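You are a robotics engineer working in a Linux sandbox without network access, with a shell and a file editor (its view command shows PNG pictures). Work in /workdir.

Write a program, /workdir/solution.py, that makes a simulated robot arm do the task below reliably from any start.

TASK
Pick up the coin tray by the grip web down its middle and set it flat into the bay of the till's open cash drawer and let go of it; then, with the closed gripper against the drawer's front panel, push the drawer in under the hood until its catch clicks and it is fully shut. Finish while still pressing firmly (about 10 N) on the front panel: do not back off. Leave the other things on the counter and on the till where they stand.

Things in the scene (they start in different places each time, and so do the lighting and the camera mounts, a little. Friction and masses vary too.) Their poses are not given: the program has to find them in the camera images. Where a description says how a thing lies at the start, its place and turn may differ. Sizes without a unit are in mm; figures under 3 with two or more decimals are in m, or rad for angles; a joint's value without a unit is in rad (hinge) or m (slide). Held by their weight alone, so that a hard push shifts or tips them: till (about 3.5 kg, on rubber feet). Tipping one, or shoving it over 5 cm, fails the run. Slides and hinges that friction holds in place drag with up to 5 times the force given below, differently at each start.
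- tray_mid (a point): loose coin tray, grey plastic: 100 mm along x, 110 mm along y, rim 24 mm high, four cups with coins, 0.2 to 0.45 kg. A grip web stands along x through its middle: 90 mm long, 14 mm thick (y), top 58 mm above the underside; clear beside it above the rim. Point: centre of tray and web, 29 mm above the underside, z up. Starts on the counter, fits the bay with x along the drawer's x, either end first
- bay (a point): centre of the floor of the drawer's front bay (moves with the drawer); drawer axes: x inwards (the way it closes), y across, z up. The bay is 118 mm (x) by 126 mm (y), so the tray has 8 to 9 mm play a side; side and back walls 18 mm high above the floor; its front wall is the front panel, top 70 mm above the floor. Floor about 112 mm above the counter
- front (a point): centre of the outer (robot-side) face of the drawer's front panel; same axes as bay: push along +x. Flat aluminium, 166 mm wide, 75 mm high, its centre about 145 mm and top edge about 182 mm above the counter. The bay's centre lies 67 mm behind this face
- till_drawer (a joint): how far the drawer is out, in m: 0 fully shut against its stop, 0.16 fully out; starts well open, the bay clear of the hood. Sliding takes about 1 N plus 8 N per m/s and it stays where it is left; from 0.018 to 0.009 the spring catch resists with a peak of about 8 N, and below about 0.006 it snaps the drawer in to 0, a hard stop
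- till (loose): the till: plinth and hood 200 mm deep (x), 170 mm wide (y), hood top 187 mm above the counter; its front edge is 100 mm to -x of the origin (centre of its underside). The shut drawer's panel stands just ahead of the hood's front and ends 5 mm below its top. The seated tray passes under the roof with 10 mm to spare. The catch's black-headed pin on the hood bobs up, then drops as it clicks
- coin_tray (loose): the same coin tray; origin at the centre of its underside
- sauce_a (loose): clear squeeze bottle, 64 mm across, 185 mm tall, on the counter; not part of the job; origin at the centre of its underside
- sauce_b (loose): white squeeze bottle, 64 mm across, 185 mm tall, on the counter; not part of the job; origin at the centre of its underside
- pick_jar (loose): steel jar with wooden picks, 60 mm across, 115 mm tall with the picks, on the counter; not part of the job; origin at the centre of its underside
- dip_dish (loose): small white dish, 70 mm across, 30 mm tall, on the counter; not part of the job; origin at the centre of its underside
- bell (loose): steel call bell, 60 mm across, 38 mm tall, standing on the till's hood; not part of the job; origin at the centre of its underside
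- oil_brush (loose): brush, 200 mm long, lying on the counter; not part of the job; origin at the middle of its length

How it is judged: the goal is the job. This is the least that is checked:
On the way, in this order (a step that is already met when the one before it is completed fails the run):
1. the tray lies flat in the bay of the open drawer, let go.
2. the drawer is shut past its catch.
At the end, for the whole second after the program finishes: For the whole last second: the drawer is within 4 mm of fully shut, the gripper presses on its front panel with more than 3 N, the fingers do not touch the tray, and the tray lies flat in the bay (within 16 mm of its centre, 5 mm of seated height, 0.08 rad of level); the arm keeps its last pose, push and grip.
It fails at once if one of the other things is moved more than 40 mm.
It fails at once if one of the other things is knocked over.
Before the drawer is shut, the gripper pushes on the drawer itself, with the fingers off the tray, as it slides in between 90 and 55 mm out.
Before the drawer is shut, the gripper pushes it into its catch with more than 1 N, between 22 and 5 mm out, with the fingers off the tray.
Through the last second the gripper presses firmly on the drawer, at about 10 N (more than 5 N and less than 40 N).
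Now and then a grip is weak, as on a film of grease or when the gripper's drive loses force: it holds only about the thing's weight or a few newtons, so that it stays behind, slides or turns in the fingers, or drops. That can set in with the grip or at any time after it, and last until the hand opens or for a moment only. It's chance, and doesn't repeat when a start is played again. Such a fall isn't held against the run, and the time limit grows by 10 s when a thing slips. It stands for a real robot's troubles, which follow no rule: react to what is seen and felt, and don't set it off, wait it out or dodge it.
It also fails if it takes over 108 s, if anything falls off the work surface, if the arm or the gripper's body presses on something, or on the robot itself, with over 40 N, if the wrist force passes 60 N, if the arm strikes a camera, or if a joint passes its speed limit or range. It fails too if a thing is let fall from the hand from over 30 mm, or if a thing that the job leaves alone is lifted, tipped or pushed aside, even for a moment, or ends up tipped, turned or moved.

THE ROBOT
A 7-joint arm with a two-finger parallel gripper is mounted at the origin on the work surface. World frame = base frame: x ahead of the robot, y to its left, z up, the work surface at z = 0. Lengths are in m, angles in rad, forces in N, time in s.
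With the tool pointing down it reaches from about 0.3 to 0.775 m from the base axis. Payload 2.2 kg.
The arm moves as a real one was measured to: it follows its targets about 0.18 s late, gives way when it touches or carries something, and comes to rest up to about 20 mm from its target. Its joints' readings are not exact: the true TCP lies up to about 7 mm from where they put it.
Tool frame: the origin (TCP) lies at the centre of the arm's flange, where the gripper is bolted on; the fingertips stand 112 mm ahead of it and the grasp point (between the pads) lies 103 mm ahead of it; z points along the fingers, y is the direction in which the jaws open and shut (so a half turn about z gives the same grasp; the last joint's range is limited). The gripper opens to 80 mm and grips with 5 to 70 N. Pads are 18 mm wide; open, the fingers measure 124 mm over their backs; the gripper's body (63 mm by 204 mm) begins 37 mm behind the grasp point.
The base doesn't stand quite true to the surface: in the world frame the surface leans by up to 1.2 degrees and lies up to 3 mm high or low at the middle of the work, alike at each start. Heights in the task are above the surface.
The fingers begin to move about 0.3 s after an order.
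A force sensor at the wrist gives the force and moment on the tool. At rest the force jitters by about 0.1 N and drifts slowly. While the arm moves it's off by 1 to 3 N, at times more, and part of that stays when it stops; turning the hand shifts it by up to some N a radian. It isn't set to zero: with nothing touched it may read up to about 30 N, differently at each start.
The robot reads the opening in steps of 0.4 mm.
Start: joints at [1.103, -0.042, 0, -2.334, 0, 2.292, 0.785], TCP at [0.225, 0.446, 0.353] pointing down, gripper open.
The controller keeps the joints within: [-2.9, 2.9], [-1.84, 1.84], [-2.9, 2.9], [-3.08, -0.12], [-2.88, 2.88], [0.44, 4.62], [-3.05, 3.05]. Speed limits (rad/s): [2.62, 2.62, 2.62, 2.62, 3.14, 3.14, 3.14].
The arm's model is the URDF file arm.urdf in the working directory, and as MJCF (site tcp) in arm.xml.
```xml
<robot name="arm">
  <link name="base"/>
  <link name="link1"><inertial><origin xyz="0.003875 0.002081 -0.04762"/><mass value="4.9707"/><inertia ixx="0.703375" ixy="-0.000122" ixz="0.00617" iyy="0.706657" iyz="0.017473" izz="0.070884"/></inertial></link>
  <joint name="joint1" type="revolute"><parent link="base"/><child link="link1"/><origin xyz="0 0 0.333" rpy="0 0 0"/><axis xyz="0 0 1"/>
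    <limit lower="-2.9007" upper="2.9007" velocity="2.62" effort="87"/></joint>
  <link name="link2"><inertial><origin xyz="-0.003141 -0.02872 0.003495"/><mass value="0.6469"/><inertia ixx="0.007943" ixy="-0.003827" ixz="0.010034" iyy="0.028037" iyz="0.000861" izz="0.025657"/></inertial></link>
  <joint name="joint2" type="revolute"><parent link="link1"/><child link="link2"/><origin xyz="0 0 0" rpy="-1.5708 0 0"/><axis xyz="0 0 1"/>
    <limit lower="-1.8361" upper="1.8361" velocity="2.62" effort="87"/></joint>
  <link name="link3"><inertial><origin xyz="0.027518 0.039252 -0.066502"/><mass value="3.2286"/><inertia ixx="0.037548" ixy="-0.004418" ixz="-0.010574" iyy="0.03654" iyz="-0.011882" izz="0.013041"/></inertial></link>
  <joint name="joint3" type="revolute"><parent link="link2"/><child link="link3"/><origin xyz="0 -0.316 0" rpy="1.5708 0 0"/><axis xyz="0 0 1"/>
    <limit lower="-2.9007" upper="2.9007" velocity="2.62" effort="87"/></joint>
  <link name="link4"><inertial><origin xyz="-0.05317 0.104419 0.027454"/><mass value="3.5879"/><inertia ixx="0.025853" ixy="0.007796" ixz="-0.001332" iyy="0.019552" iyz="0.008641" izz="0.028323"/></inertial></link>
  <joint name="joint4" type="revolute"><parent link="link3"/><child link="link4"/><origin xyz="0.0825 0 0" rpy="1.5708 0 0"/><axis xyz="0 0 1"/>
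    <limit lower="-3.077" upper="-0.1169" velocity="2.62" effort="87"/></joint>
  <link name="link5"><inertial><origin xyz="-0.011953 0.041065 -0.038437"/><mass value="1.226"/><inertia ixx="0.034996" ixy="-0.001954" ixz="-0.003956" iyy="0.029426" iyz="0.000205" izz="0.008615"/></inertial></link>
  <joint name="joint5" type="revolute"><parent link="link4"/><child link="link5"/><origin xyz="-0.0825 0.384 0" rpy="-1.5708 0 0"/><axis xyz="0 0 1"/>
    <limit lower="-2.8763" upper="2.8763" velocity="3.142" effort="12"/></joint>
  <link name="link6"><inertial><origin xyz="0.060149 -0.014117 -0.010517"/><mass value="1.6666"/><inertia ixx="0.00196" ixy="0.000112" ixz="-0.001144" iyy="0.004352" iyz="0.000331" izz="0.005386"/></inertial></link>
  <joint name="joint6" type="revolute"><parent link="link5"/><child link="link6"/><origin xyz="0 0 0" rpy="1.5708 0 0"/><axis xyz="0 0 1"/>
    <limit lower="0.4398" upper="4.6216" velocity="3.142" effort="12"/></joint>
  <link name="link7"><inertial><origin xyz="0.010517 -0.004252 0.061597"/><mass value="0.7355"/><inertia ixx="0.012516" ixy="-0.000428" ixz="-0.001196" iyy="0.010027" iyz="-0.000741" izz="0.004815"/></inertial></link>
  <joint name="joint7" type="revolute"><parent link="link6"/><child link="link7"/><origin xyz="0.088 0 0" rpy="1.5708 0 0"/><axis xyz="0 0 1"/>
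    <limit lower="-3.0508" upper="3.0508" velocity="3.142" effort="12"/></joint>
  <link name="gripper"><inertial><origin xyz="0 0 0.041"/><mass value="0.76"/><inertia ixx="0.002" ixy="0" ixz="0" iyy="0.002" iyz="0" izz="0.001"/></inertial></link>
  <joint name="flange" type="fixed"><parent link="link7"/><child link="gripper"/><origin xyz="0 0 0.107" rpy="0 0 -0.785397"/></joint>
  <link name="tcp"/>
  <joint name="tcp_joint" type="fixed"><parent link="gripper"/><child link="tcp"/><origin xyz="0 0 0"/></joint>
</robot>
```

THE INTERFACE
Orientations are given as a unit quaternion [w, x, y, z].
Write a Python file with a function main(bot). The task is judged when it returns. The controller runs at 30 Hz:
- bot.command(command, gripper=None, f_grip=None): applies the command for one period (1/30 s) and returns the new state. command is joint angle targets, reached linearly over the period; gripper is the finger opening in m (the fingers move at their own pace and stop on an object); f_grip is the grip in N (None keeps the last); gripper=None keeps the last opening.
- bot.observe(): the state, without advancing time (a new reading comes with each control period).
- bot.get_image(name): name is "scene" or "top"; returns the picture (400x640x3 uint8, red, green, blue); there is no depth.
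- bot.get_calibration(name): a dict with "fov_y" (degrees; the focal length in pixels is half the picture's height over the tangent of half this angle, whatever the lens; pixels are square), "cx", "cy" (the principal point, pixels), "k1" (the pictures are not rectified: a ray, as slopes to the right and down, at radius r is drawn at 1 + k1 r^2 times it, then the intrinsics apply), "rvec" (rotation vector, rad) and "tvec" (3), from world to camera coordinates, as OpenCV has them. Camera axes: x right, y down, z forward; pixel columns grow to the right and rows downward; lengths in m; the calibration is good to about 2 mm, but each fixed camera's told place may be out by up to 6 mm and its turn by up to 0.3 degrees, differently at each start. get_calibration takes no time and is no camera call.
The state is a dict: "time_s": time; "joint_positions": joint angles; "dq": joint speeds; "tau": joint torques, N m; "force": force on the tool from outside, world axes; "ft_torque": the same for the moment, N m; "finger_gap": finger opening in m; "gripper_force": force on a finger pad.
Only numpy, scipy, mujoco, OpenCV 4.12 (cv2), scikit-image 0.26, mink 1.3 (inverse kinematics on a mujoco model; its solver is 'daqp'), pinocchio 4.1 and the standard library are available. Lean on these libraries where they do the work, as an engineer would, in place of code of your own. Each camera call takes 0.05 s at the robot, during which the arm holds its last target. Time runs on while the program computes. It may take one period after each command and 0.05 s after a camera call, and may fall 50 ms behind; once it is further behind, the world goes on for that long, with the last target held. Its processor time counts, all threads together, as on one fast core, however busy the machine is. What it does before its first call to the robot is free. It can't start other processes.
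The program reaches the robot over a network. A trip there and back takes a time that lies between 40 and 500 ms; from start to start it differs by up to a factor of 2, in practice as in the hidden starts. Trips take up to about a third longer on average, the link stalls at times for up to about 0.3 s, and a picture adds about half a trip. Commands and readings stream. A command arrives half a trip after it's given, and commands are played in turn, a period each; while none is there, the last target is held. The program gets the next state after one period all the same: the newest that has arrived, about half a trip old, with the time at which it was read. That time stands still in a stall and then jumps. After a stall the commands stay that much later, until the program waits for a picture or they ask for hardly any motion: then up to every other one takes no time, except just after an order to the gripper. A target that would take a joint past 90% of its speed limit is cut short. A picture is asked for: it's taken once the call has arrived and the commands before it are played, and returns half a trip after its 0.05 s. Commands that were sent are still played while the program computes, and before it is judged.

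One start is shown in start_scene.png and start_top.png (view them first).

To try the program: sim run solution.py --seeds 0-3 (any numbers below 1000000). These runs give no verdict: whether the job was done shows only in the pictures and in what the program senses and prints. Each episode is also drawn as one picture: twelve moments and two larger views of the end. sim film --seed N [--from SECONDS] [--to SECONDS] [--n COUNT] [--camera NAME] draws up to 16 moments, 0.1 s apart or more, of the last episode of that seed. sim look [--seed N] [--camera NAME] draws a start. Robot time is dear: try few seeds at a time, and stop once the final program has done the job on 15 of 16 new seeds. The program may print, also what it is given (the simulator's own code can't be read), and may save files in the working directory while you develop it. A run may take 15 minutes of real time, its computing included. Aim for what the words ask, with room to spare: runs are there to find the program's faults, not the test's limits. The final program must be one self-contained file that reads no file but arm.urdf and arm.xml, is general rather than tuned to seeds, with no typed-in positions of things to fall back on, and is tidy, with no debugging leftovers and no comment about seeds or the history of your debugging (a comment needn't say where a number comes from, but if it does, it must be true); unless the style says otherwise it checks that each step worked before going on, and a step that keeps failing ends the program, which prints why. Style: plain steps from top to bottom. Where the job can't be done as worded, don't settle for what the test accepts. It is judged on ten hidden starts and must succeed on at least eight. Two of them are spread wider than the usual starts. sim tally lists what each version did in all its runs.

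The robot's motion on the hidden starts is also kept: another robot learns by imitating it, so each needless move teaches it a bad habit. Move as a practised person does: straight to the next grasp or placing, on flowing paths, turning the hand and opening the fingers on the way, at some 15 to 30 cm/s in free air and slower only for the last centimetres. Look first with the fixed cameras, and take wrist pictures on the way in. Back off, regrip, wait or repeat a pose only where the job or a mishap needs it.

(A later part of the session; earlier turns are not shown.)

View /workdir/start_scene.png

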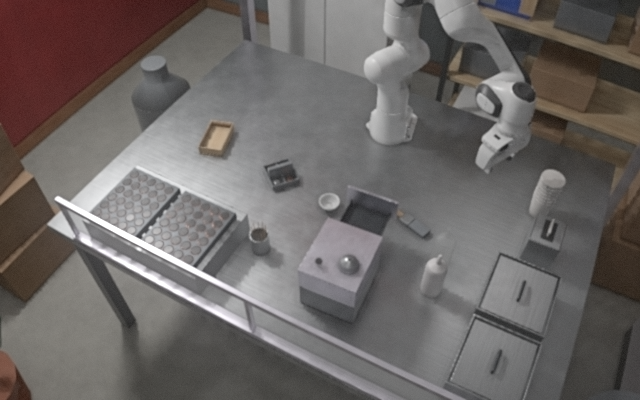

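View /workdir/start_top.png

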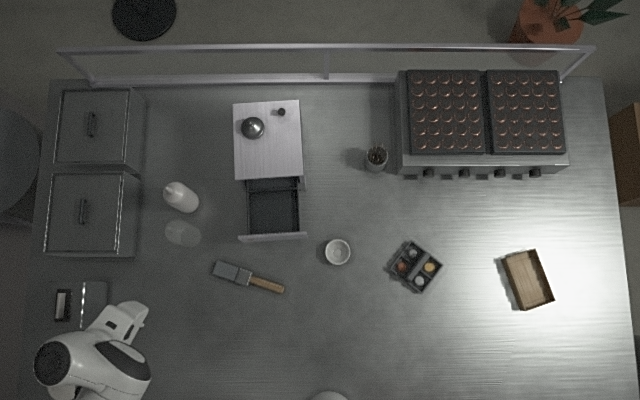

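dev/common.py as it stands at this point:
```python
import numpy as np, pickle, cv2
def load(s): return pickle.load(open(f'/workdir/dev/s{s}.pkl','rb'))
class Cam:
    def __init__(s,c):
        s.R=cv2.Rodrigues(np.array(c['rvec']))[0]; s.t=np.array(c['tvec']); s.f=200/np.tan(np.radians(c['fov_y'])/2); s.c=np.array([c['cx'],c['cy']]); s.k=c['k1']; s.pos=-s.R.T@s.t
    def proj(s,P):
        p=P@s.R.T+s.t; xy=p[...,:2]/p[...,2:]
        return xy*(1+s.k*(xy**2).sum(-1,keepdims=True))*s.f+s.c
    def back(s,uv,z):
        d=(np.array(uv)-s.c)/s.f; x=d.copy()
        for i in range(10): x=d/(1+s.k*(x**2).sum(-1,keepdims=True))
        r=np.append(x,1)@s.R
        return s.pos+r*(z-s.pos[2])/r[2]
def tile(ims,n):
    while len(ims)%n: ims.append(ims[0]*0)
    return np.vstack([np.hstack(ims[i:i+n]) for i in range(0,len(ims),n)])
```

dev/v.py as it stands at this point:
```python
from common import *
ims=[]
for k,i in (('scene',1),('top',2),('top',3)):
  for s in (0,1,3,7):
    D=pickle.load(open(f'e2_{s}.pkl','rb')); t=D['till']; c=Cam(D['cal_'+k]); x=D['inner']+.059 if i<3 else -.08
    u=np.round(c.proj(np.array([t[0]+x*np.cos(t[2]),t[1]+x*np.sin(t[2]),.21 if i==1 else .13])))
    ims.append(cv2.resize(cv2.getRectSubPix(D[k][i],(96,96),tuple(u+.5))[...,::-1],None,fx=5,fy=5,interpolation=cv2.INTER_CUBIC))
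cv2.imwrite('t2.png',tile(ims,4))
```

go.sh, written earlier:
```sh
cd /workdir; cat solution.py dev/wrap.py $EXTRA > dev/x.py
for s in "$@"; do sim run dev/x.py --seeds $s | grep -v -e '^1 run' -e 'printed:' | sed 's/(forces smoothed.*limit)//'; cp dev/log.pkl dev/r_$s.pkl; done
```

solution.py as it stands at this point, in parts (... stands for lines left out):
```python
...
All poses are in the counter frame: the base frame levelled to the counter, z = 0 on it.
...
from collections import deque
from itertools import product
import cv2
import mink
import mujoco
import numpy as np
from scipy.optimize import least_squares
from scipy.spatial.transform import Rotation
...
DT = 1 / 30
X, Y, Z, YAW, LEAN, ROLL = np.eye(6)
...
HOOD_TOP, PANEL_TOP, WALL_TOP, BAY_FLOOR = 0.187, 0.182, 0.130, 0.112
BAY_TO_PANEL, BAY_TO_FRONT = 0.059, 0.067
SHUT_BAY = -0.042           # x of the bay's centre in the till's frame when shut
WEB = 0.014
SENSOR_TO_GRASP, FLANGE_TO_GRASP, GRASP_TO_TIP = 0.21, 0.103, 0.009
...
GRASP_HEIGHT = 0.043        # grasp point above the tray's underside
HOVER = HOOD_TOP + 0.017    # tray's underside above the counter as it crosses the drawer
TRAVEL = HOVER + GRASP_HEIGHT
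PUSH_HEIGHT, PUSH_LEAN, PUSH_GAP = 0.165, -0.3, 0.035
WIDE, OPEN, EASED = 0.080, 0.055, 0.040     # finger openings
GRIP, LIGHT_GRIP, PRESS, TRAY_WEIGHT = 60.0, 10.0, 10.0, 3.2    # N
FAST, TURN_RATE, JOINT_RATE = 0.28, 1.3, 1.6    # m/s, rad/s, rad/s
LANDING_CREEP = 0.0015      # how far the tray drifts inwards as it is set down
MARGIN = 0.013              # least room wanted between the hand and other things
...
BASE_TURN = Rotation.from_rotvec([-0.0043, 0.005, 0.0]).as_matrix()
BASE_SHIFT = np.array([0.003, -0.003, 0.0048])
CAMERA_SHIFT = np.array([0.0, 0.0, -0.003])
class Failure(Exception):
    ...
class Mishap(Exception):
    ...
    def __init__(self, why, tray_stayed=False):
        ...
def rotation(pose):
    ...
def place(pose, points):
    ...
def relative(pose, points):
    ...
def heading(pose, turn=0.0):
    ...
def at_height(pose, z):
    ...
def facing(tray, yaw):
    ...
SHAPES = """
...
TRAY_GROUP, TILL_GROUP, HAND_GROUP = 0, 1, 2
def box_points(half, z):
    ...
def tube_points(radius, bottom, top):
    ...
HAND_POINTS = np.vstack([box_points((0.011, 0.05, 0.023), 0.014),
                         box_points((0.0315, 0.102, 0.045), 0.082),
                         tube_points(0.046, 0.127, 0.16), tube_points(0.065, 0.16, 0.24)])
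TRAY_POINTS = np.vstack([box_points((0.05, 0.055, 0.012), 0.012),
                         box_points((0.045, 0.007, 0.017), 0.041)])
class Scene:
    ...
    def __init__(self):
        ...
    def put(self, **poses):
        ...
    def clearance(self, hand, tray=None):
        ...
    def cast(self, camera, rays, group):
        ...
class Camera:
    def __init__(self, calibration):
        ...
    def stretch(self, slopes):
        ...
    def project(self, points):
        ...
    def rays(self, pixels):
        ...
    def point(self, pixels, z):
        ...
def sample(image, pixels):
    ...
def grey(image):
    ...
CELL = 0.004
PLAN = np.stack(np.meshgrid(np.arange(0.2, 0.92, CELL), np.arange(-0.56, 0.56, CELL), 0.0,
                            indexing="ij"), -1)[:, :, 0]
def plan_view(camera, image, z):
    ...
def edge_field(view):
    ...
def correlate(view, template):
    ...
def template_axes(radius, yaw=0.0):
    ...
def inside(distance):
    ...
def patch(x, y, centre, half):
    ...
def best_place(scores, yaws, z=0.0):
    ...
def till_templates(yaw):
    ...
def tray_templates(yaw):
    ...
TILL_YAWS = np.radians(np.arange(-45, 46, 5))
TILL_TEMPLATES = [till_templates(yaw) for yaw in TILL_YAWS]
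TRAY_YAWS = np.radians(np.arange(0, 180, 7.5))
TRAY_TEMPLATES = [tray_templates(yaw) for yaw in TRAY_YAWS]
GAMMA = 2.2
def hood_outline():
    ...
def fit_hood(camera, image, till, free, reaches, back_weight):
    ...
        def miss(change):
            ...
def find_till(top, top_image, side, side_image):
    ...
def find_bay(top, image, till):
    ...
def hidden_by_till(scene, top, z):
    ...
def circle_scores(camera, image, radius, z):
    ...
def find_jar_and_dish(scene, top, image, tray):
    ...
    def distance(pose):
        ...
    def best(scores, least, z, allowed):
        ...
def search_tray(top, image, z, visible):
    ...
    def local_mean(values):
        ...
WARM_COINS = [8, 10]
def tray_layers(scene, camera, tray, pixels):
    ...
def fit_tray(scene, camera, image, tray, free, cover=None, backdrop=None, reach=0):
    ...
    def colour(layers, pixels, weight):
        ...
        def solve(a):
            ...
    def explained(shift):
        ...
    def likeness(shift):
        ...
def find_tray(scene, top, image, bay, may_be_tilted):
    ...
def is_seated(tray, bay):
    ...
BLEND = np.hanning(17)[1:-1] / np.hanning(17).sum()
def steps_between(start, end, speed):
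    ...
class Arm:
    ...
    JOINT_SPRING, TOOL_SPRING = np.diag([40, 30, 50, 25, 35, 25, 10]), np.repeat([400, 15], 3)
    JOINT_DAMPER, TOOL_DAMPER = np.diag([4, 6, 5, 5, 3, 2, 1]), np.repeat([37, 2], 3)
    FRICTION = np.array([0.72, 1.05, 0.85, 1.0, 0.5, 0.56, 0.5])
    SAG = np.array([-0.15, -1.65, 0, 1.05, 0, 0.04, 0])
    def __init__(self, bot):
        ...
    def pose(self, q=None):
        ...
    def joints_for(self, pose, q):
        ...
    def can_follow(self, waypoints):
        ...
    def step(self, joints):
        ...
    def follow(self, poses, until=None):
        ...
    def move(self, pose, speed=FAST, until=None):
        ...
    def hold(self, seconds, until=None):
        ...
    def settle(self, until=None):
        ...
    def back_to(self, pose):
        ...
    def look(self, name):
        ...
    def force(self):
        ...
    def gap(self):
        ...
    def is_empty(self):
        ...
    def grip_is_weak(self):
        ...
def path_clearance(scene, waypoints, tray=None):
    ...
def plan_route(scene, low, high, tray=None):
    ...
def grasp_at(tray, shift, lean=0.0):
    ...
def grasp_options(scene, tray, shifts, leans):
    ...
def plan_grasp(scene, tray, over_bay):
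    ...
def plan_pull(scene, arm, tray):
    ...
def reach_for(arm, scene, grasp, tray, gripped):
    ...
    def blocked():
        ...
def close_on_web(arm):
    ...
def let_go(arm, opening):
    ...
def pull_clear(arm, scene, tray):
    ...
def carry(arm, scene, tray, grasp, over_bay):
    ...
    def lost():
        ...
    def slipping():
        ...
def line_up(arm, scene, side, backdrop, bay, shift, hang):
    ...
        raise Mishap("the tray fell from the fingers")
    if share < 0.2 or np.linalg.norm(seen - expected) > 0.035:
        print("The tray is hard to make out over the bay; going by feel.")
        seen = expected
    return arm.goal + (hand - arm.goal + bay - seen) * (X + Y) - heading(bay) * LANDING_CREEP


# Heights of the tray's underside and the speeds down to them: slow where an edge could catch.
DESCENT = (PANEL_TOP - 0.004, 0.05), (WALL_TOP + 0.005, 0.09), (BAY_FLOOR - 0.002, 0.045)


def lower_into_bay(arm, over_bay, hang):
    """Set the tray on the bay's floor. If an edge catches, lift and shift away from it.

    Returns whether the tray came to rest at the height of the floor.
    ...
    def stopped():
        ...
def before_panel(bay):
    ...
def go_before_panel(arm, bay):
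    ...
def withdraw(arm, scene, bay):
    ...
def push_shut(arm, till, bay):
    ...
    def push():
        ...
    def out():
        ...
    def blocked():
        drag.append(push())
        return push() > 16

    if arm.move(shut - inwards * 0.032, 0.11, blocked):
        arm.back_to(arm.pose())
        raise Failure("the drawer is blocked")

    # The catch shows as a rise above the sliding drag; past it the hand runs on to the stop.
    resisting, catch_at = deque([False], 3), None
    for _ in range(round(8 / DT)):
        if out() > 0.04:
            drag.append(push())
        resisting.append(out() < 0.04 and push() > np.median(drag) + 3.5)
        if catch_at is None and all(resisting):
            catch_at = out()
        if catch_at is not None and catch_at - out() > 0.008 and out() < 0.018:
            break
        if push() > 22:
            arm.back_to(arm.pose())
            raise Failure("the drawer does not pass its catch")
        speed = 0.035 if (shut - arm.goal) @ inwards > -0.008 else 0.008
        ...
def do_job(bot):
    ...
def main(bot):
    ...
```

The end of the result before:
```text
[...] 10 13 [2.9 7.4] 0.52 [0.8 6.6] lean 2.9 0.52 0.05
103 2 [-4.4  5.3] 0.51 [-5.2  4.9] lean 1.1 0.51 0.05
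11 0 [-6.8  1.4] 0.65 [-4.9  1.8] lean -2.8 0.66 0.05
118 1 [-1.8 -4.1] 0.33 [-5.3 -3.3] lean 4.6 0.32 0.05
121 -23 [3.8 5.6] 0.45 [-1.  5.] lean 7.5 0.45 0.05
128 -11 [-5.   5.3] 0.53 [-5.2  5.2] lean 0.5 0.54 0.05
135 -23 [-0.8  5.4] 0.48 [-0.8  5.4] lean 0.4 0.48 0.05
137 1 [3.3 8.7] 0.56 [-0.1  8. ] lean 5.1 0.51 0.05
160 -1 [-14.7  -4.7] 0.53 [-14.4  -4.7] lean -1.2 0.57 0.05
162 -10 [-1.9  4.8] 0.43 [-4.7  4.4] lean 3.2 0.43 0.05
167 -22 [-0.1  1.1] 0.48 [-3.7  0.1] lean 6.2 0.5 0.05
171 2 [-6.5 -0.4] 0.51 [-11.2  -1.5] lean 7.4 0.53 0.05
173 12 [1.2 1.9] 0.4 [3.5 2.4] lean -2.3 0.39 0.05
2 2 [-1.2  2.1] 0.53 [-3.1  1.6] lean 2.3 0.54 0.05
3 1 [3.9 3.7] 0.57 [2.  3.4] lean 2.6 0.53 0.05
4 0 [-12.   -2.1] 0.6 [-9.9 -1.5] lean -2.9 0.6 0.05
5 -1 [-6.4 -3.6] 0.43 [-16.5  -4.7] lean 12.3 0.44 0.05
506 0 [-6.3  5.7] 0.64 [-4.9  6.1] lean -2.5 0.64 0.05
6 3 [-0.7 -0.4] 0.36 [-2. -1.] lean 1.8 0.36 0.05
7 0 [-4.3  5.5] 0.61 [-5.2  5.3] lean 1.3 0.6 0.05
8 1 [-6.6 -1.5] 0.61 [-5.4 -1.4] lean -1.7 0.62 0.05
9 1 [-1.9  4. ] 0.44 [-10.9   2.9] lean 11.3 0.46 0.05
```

```bash
cd /workdir; python -m pyflakes solution.py 2>/dev/null; for r in 700-707 708-715; do sim run solution.py --seeds $r | sed 's/(forces smoothed.*limit)//' | grep -v -e printed: -e drawn; done; sim tally | tail -3
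```

```text
seed 700: ran (24.2 s, 1.05 s of it while the program computed)
  peaks : {'wrist_N': 12.96, 'joint_speed': 0.38}
    Mishap: the tray stayed behind.
    The tray lies in the bay, -1 and 0 mm from its centre.
    The drawer is shut; pressing on it with 9.6 N.
seed 701: ran (22.14 s, 0.96 s of it while the program computed)
  peaks : {'wrist_N': 14.6, 'joint_speed': 0.37}
    Mishap: the grip is weak.
    The tray lies in the bay, -5 and -2 mm from its centre.
    The drawer is shut; pressing on it with 10.9 N.
seed 702: ran (18.16 s, 0.8 s of it while the program computed)
  peaks : {'wrist_N': 13.05, 'joint_speed': 0.34}
    The tray lies in the bay, 1 and 0 mm from its centre.
    The drawer is shut; pressing on it with 10.0 N.
seed 703: ran (19.47 s, 0.88 s of it while the program computed)
  peaks : {'wrist_N': 13.56, 'joint_speed': 0.38}
    The tray lies in the bay, 1 and 1 mm from its centre.
    The drawer is shut; pressing on it with 9.3 N.
seed 704: ran (19.22 s, 0.85 s of it while the program computed)
  peaks : {'wrist_N': 15.44, 'joint_speed': 0.44}
    The tray lies in the bay, 0 and 1 mm from its centre.
    The drawer is shut; pressing on it with 9.9 N.
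seed 705: ran (18.85 s, 0.82 s of it while the program computed)
  peaks : {'wrist_N': 13.05, 'joint_speed': 0.5}
    The tray lies in the bay, -1 and -1 mm from its centre.
    The drawer is shut; pressing on it with 11.5 N.
seed 706: ran (18.77 s, 0.87 s of it while the program computed)
  peaks : {'wrist_N': 15.46, 'joint_speed': 0.29}
    The tray lies in the bay, -2 and 3 mm from its centre.
    The drawer is shut; pressing on it with 10.8 N.
seed 707: ran (22.97 s, 0.85 s of it while the program computed)
  peaks : {'wrist_N': 12.73, 'joint_speed': 0.3}
    Mishap: the tray stayed behind.
    The tray lies in the bay, -0 and -1 mm from its centre.
    The drawer is shut; pressing on it with 9.8 N.
8 run
seed 708: ran (19.96 s, 0.85 s of it while the program computed)
  peaks : {'wrist_N': 14.94, 'joint_speed': 0.34}
    The tray lies in the bay, -0 and -4 mm from its centre.
    The drawer is shut; pressing on it with 10.9 N.
seed 709: ran (20.29 s, 0.82 s of it while the program computed)
  peaks : {'wrist_N': 11.44, 'joint_speed': 0.35}
    The tray lies in the bay, 1 and 1 mm from its centre.
    The drawer is shut; pressing on it with 9.3 N.
seed 710: ran (19.42 s, 0.87 s of it while the program computed)
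  peaks : {'wrist_N': 13.38, 'joint_speed': 0.33}
    The tray lies in the bay, 1 and -0 mm from its centre.
    The drawer is shut; pressing on it with 8.5 N.
seed 711: ran (20.42 s, 0.86 s of it while the program computed)
  peaks : {'wrist_N': 12.08, 'joint_speed': 0.39}
    The tray lies in the bay, 1 and 0 mm from its centre.
    The drawer is shut; pressing on it with 9.4 N.
seed 712: ran (20.34 s, 0.94 s of it while the program computed)
  peaks : {'wrist_N': 13.92, 'joint_speed': 0.38}
    The tray lies in the bay, -1 and 0 mm from its centre.
    The drawer is shut; pressing on it with 9.4 N.
seed 713: ran (20.89 s, 0.75 s of it while the program computed)
  peaks : {'wrist_N': 11.68, 'joint_speed': 0.27}
    The tray lies in the bay, 1 and 1 mm from its centre.
    The drawer is shut; pressing on it with 9.4 N.
seed 714: ran (18.82 s, 0.92 s of it while the program computed)
  peaks : {'wrist_N': 13.71, 'joint_speed': 0.37}
    The tray lies in the bay, -1 and -0 mm from its centre.
    The drawer is shut; pressing on it with 9.7 N.
seed 715: ran (19.8 s, 0.88 s of it while the program computed)
  peaks : {'wrist_N': 13.25, 'joint_speed': 0.37}
    The tray lies in the bay, 1 and -0 mm from its centre.
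    The drawer is shut; pressing on it with 9.5 N.
8 run
version 20, solution.py: 8 runs, on seeds 500-507; peak wrist force 17 N, highest fall 0 mm, largest shift of a thing to be left alone 0 mm
version 21, dev/x.py: 5 runs, on seeds 103,121,162,173,506; peak wrist force 14 N, highest fall 0 mm, largest shift of a thing to be left alone 0 mm
version 22, solution.py as it stands: 16 runs, on seeds 700-715; peak wrist force 16 N, highest fall 0 mm, largest shift of a thing to be left alone 1 mm
```

```bash
cd /workdir; cat > dev/v.py <<'E'
from common import *
import glob
ims=[]
for s in range(700,716):
    im=cv2.imread(glob.glob(f'/workdir/pics/film_*_{s}.png')[0]); v=np.hstack([cv2.resize(im[40:190,70:240],None,fx=1.4,fy=1.4,interpolation=cv2.INTER_CUBIC),cv2.resize(im[755:1055,740:1080],(238,210))]); cv2.putText(v,str(s),(2,16),0,.6,(0,255,255),2); ims.append(v)
cv2.imwrite('t1.png',tile(ims,4))
ims=[]
for s in range(700,716):
    im=cv2.imread(glob.glob(f'/workdir/pics/film_*_{s}.png')[0]); v=cv2.resize(im[770:990,130:430],None,fx=1.55,fy=1.55,interpolation=cv2.INTER_CUBIC); cv2.putText(v,str(s),(2,16),0,.6,(0,255,255),2); ims.append(v)
cv2.imwrite('t2.png',tile(ims,4))
E
cd dev; python v.py; cd ..; sim tally | cut -c1-175 | tail -16
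```

View /workdir/dev/t1.png

View /workdir/dev/t2.png

```text
versions 1-10: 35 runs
version 11, dev/x.py: 1 runs, on seeds 8; peak wrist force 13 N, highest fall 42 mm, largest shift of a thing to be left alone 0 mm
version 12, dev/x.py: 1 runs, on seeds 9; peak wrist force 14 N, highest fall 0 mm, largest shift of a thing to be left alone 0 mm
version 13, dev/x.py: 1 runs, on seeds 6; peak wrist force 13 N, highest fall 1 mm, largest shift of a thing to be left alone 4 mm
version 14, dev/x.py: 1 runs, on seeds 160; peak wrist force 12 N, highest fall 0 mm, largest shift of a thing to be left alone 0 mm
version 15, dev/x.py: 1 runs, on seeds 128; peak wrist force 12 N, highest fall 5 mm, largest shift of a thing to be left alone 0 mm
version 16, dev/x.py: 1 runs, on seeds 118; peak wrist force 12 N, highest fall 2 mm, largest shift of a thing to be left alone 3 mm
version 17, dev/x.py: 2 runs, on seeds 4,171; peak wrist force 13 N, highest fall 0 mm, largest shift of a thing to be left alone 0 mm
version 18, dev/x.py: 1 runs, on seeds 128; peak wrist force 13 N, highest fall 11 mm, largest shift of a thing to be left alone 0 mm
version 19, dev/x.py: 1 runs, on seeds 167; peak wrist force 15 N, highest fall 40 mm, largest shift of a thing to be left alone 1 mm
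version 20, solution.py: 8 runs, on seeds 500-507; peak wrist force 17 N, highest fall 0 mm, largest shift of a thing to be left alone 0 mm
version 21, dev/x.py: 5 runs, on seeds 103,121,162,173,506; peak wrist force 14 N, highest fall 0 mm, largest shift of a thing to be left alone 0 mm
version 22, solution.py as it stands: 16 runs, on seeds 700-715; peak wrist force 16 N, highest fall 0 mm, largest shift of a thing to be left alone 1 mm
```

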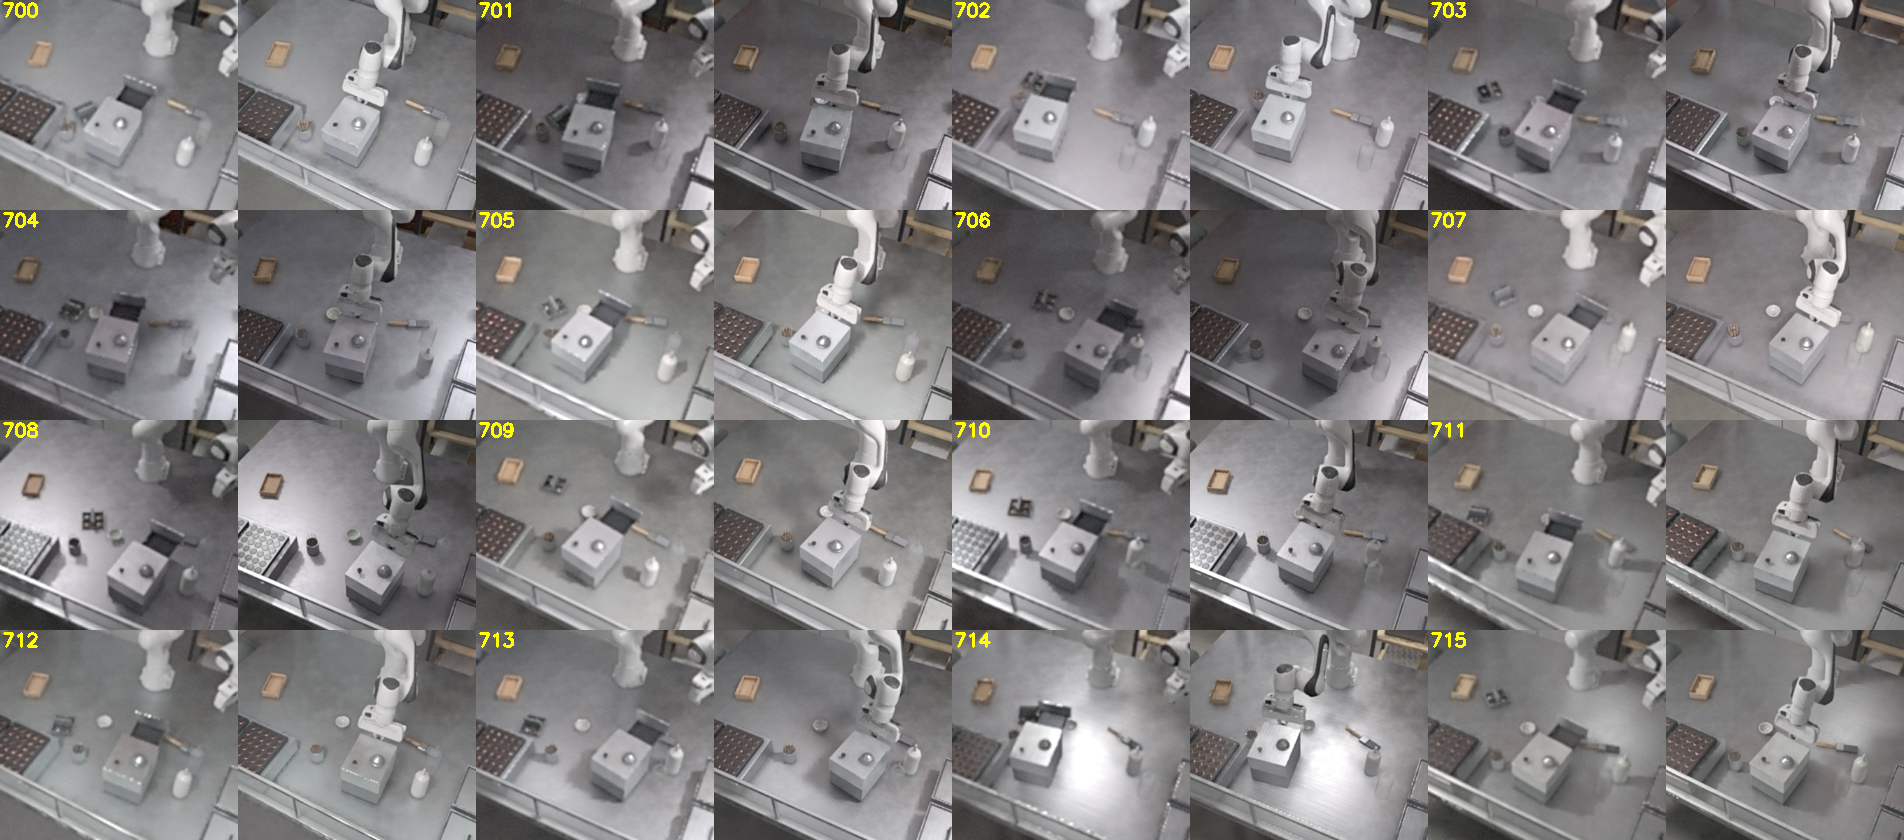

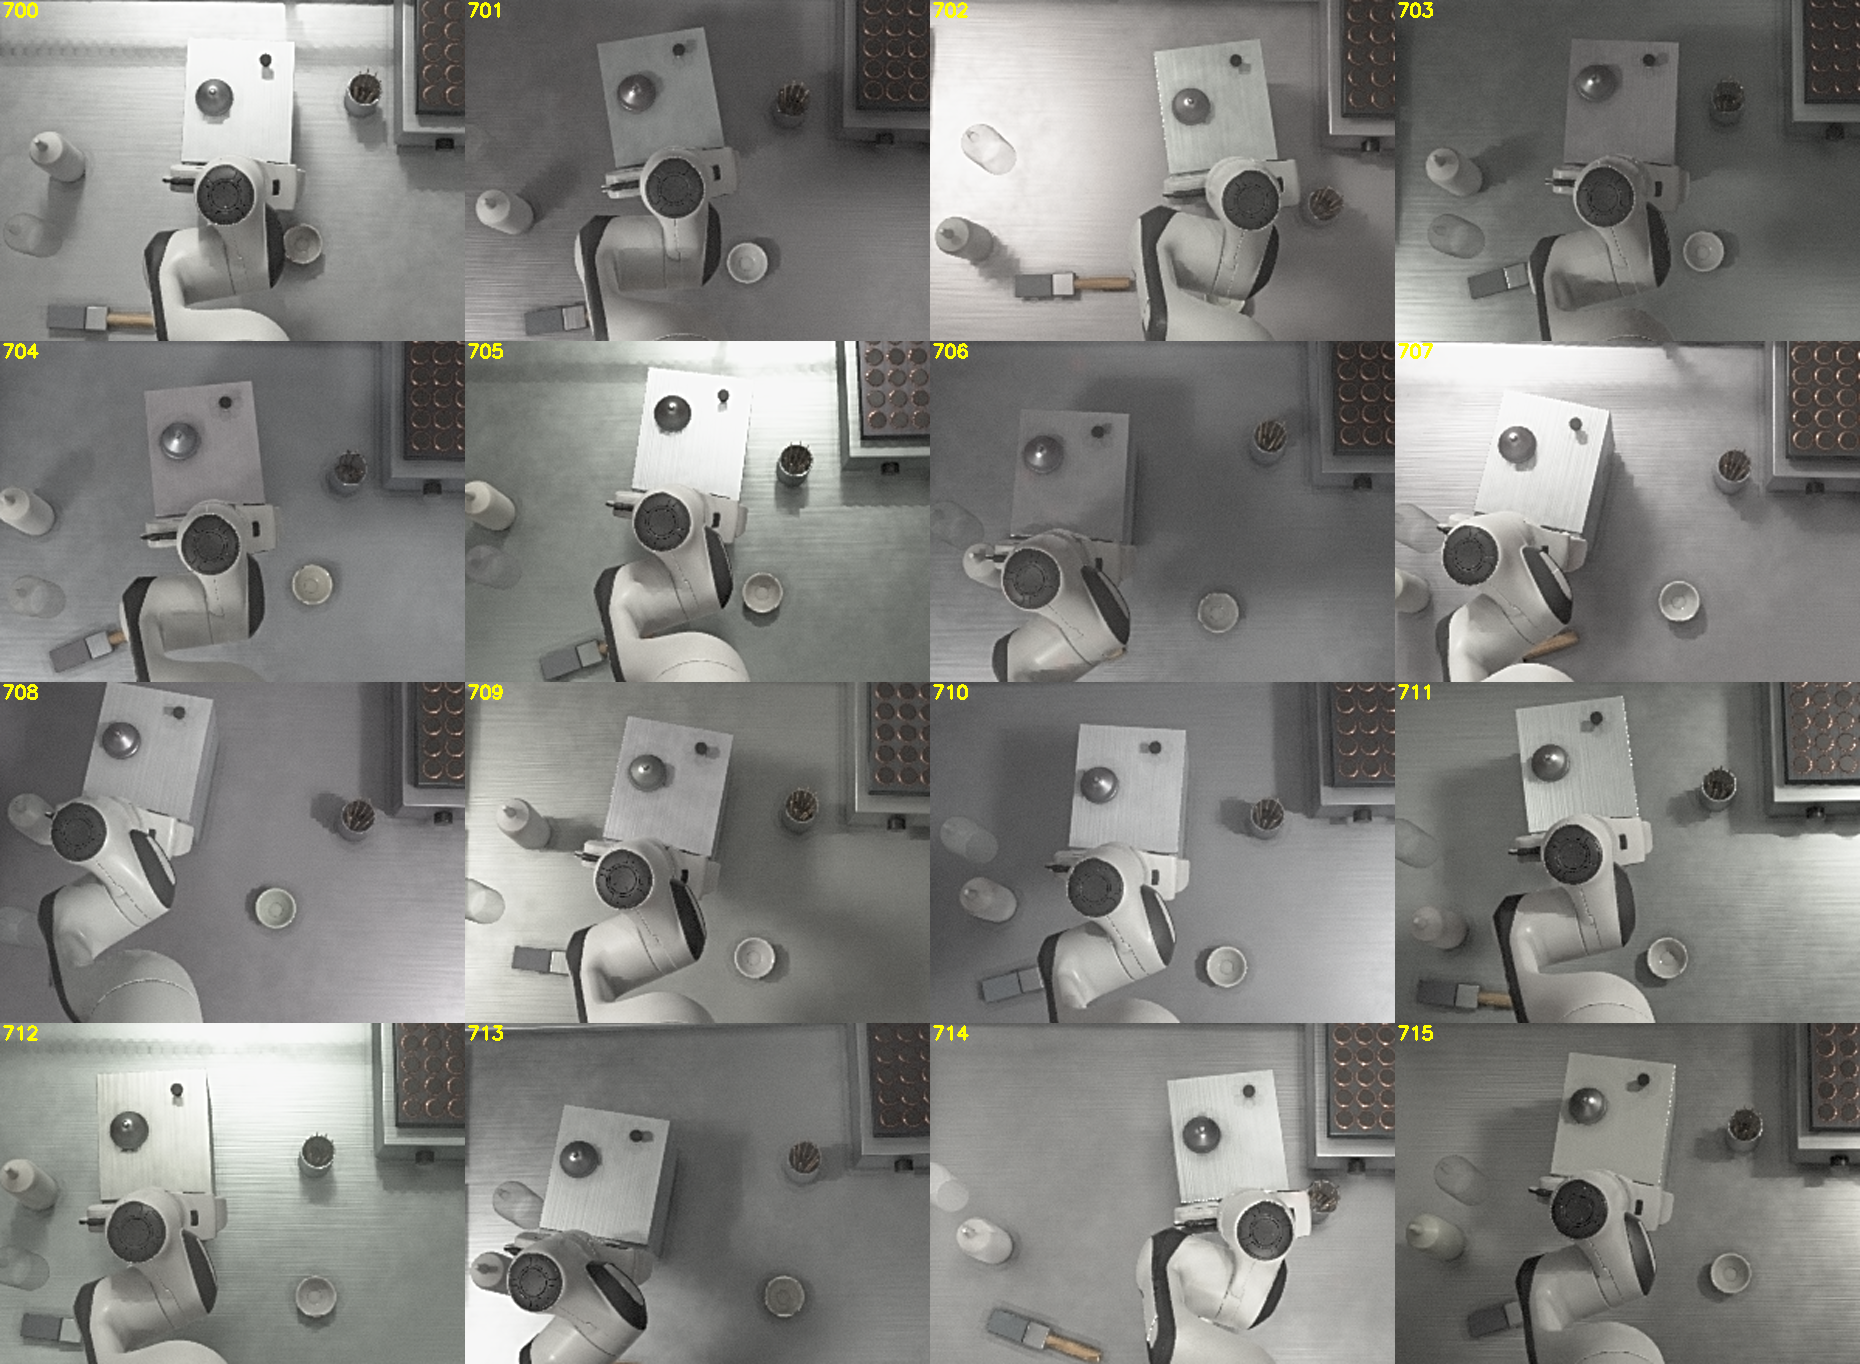

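```bash
cd /workdir; python - <<'E'
s=open('solution.py').read()
def rep(a,b):
    global s
    assert s.count(a)==1,(a,s.count(a)); s=s.replace(a,b)
rep('''# Heights of the tray's underside and the speeds down to them: slow where an edge could catch.
DESCENT = (PANEL_TOP - 0.004, 0.05), (WALL_TOP + 0.005, 0.09), (BAY_FLOOR - 0.002, 0.045)''','''# Heights of the tray's underside and the speeds down to them: slow where an edge could catch,
# and slowest at the top of the panel, where a press would rock the till.
DESCENT = ((PANEL_TOP + 0.01, 0.07), (PANEL_TOP - 0.018, 0.03),
           (WALL_TOP + 0.005, 0.08), (BAY_FLOOR - 0.002, 0.045))''')
rep("inwards > -0.008 else 0.008","inwards > -0.003 else 0.01")
open('solution.py','w').write(s)
E
sed -i 's/r=r+0/r=r-0.015*X/; s/if not _S\[.done.\] and/if False and/' dev/inj.py; EXTRA=dev/inj.py bash dev/go.sh 6 118; bash dev/go.sh 121; sim tally | tail -3 | cut -c1-170
```

```text
seed 6: ran (21.87 s, 0.83 s of it while the program computed)
  peaks : {'wrist_N': 11.54, 'joint_speed': 0.39}
    cams differ [ 3.7 -2.9] 1.0
    tray [-116.7, -210.2, 0.0, 3.8, 0.0, 0.0] 0.6
    hover: expected [0.8, 2.2, 204.2, 0.1, -0.1, 0.3] seen [-1.3, 0.4, 204.2, 0.1, -0.1, 0.3] 0.36
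    The tray touched 70 mm above the bay's floor.
    drawer moved 1.0
    tray [-4.1, -0.2, 112.0, -1.2, 0.0, 0.0] 0.36
    The tray lies in the bay, -4 and -0 mm from its centre.
    The drawer is shut; pressing on it with 9.0 N.
    end out 0.0
seed 6 drawn, picture: /workdir/pics/film_75_6.png
seed 118: ran (24.83 s, 0.92 s of it while the program computed)
  peaks : {'wrist_N': 11.56, 'joint_speed': 0.3}
    cams differ [-2.2 -5.2] 1.0
    tray [141.8, -628.0, 0.0, 42.6, 0.0, 0.0] 0.55
    hover: expected [0.0, 1.3, 201.9, -0.0, 0.2, 0.1] seen [-1.5, -1.6, 201.9, -0.0, 0.2, 0.1] 0.34
    The tray touched 69 mm above the bay's floor.
    drawer moved 3.5
    tray [-7.0, -0.9, 112.0, -0.9, -0.0, -0.0] 0.38
    The tray lies in the bay, -7 and -1 mm from its centre.
    The drawer is shut; pressing on it with 10.6 N.
    end out -1.4
seed 118 drawn, picture: /workdir/pics/film_76_118.png
seed 121: ran (20.98 s, 0.96 s of it while the program computed)
  peaks : {'wrist_N': 10.99, 'joint_speed': 0.49}
    cams differ [ 1.9 10.2] 1.0
    tray [-53.8, -158.9, 0.0, 25.6, 0.0, 0.0] 0.47
    hover: expected [-0.2, 1.3, 203.2, 0.0, 0.1, -0.0] seen [-1.2, 2.3, 203.2, 0.0, 0.1, -0.0] 0.43
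    drawer moved -0.5
    tray [-0.3, -0.4, 112.0, -1.5, 0.0, 0.0] 0.43
    The tray lies in the bay, -0 and -0 mm from its centre.
    The drawer is shut; pressing on it with 9.7 N.
    end out -4.3
seed 121 drawn, picture: /workdir/pics/film_77_121.png
version 23, dev/x.py: 2 runs, on seeds 6,118; peak wrist force 12 N, highest fall 0 mm, largest shift of a thing to be left alone 0 mm
version 24, dev/x.py: 1 runs, on seeds 121; peak wrist force 11 N, highest fall 0 mm, largest shift of a thing to be left alone 0 mm
The program as it stands hasn't run.
```

```bash
cd /workdir; for r in 900-907 908-915; do sim run solution.py --seeds $r | sed 's/(forces smoothed.*limit)//' | grep -v -e printed: -e drawn; done; sim tally | tail -1; sed -i 's/range(700,716)/range(900,916)/' dev/v.py; cd dev; python v.py
```

View /workdir/dev/t2.png

```text
seed 900: ran (19.67 s, 0.88 s of it while the program computed)
  peaks : {'wrist_N': 14.99, 'joint_speed': 0.36}
    The tray lies in the bay, 1 and -0 mm from its centre.
    The drawer is shut; pressing on it with 10.5 N.
seed 901: ran (21.25 s, 0.83 s of it while the program computed)
  peaks : {'wrist_N': 11.3, 'joint_speed': 0.39}
    The tray lies in the bay, -1 and -1 mm from its centre.
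    The drawer is shut; pressing on it with 9.7 N.
seed 902: ran (18.87 s, 0.85 s of it while the program computed)
  peaks : {'wrist_N': 11.7, 'joint_speed': 0.35}
    The tray lies in the bay, 1 and -1 mm from its centre.
    The drawer is shut; pressing on it with 8.8 N.
seed 903: ran (21.24 s, 0.83 s of it while the program computed)
  peaks : {'wrist_N': 11.48, 'joint_speed': 0.46}
    The tray lies in the bay, 1 and 0 mm from its centre.
    The drawer is shut; pressing on it with 9.8 N.
seed 904: ran (20.74 s, 0.84 s of it while the program computed)
  peaks : {'wrist_N': 12.71, 'joint_speed': 0.36}
    The tray lies in the bay, -0 and -2 mm from its centre.
    The drawer is shut; pressing on it with 9.9 N.
seed 905: ran (21.28 s, 0.89 s of it while the program computed)
  peaks : {'wrist_N': 11.33, 'joint_speed': 0.38}
    The tray touched 7 mm above the bay's floor.
    The tray lies in the bay, -0 and -2 mm from its centre.
    The drawer is shut; pressing on it with 9.3 N.
seed 906: ran (19.11 s, 0.89 s of it while the program computed)
  peaks : {'wrist_N': 11.2, 'joint_speed': 0.4}
    The tray lies in the bay, 2 and 2 mm from its centre.
    The drawer is shut; pressing on it with 9.4 N.
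seed 907: ran (21.11 s, 0.78 s of it while the program computed)
  peaks : {'wrist_N': 10.44, 'joint_speed': 0.36}
    The tray lies in the bay, 2 and 1 mm from its centre.
    The drawer is shut; pressing on it with 9.6 N.
8 run
seed 908: ran (20.92 s, 0.84 s of it while the program computed)
  peaks : {'wrist_N': 11.02, 'joint_speed': 0.39}
    The tray lies in the bay, 0 and -1 mm from its centre.
    The drawer is shut; pressing on it with 10.1 N.
seed 909: ran (20.19 s, 0.88 s of it while the program computed)
  peaks : {'wrist_N': 13.3, 'joint_speed': 0.35}
    The tray lies in the bay, 1 and 2 mm from its centre.
    The drawer is shut; pressing on it with 10.0 N.
seed 910: ran (20.11 s, 0.83 s of it while the program computed)
  peaks : {'wrist_N': 13.59, 'joint_speed': 0.3}
    The tray lies in the bay, -1 and 0 mm from its centre.
    The drawer is shut; pressing on it with 10.2 N.
seed 911: ran (22.09 s, 0.98 s of it while the program computed)
  peaks : {'wrist_N': 13.47, 'joint_speed': 0.38}
    The tray touched 5 mm above the bay's floor.
    The tray lies in the bay, -4 and -2 mm from its centre.
    The drawer is shut; pressing on it with 10.4 N.
seed 912: ran (20.51 s, 0.9 s of it while the program computed)
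  peaks : {'wrist_N': 10.89, 'joint_speed': 0.39}
    The tray lies in the bay, 1 and -1 mm from its centre.
    The drawer is shut; pressing on it with 10.0 N.
seed 913: ran (20.28 s, 0.79 s of it while the program computed)
  peaks : {'wrist_N': 12.14, 'joint_speed': 0.36}
    The tray lies in the bay, 1 and 1 mm from its centre.
    The drawer is shut; pressing on it with 8.9 N.
seed 914: ran (19.72 s, 0.81 s of it while the program computed)
  peaks : {'wrist_N': 13.3, 'joint_speed': 0.33}
    The tray lies in the bay, 1 and -1 mm from its centre.
    The drawer is shut; pressing on it with 9.6 N.
seed 915: ran (20.09 s, 0.86 s of it while the program computed)
  peaks : {'wrist_N': 11.64, 'joint_speed': 0.38}
    The tray lies in the bay, 1 and -1 mm from its centre.
    The drawer is shut; pressing on it with 9.6 N.
8 run
version 25, solution.py as it stands: 16 runs, on seeds 900-915; peak wrist force 15 N, highest fall 0 mm, largest shift of a thing to be left alone 0 mm
```

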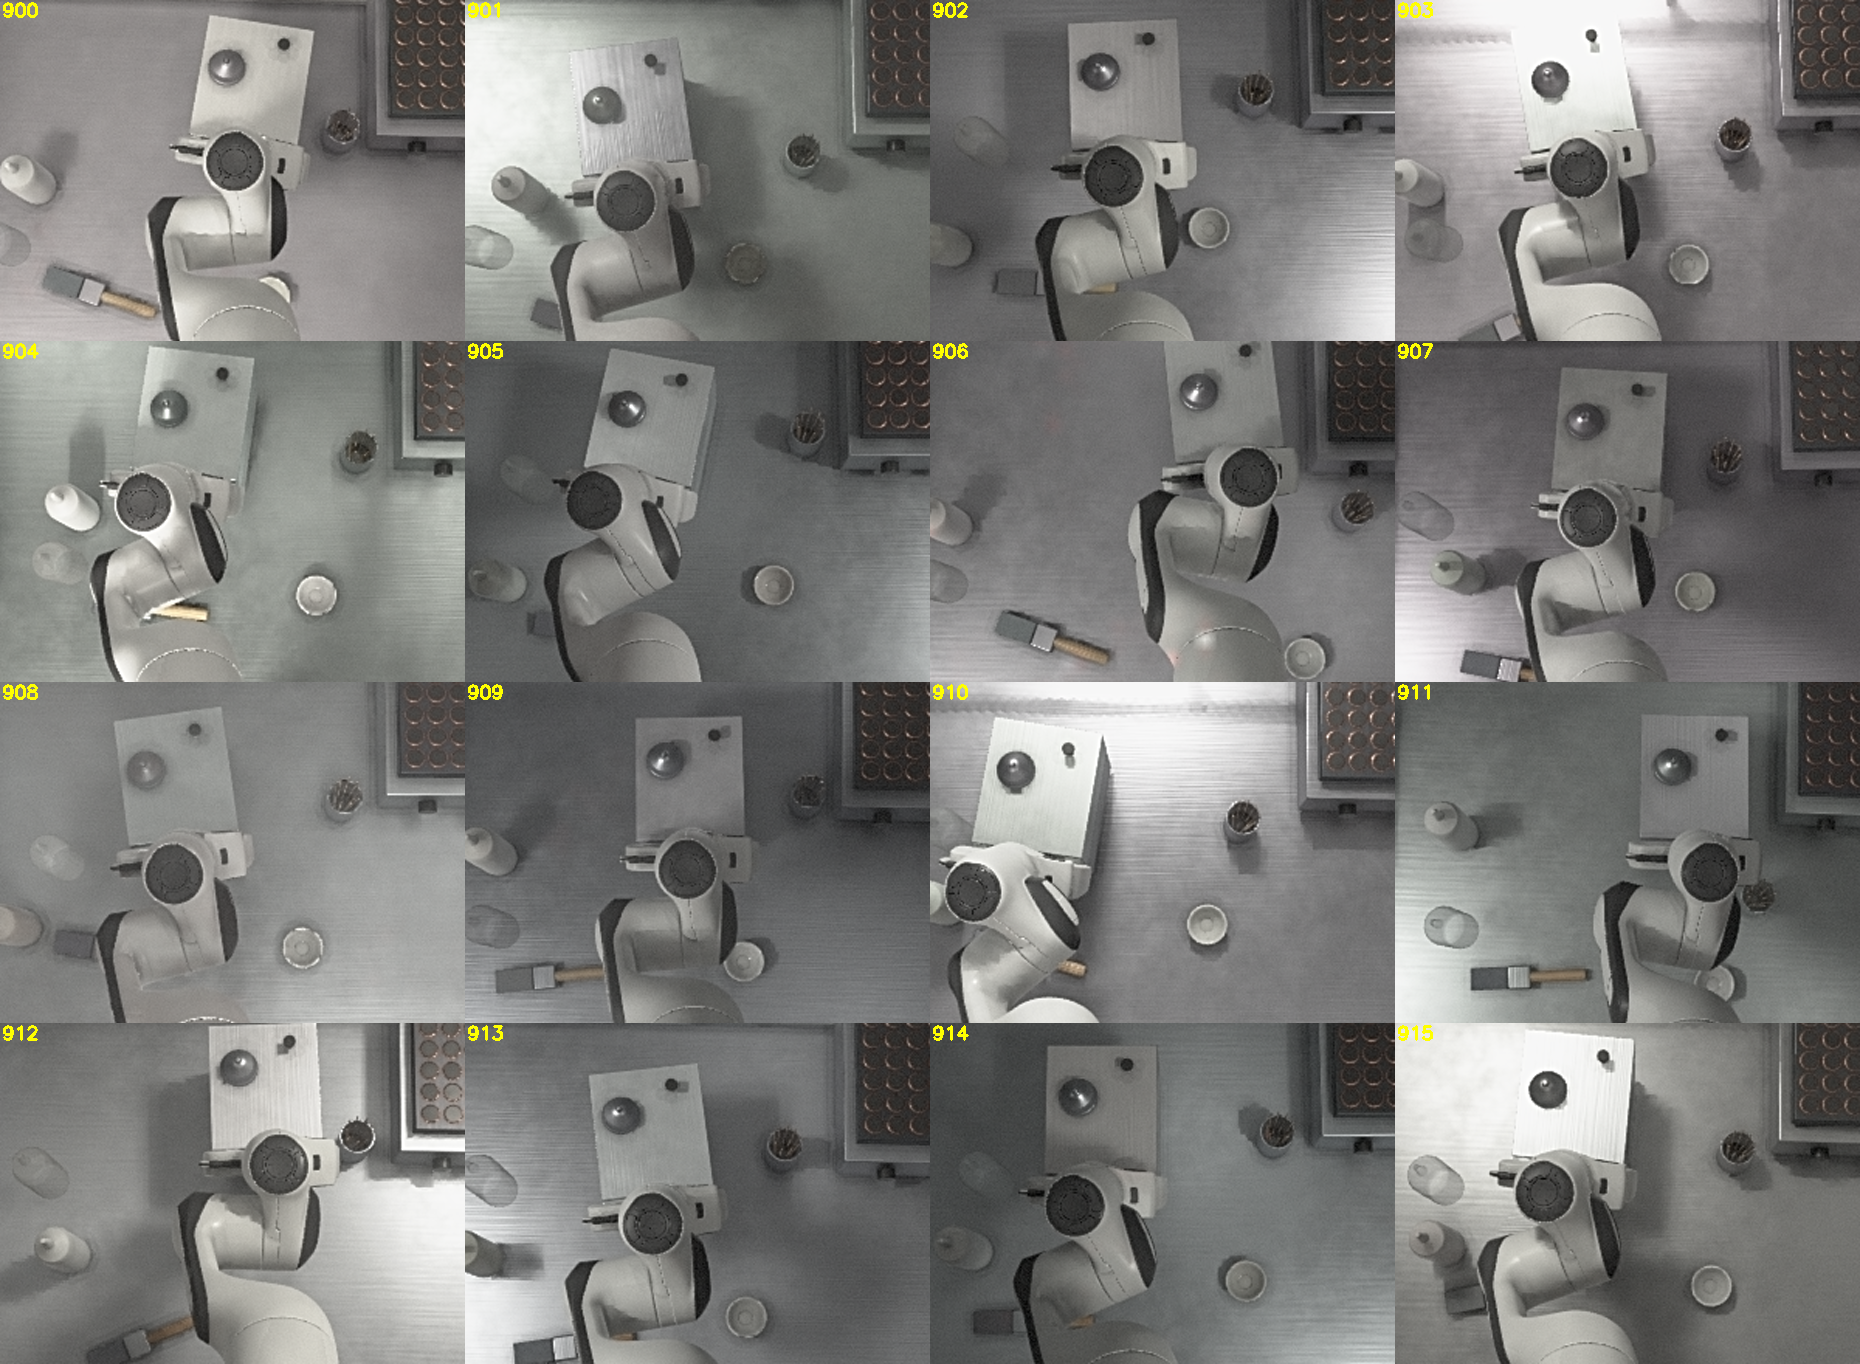

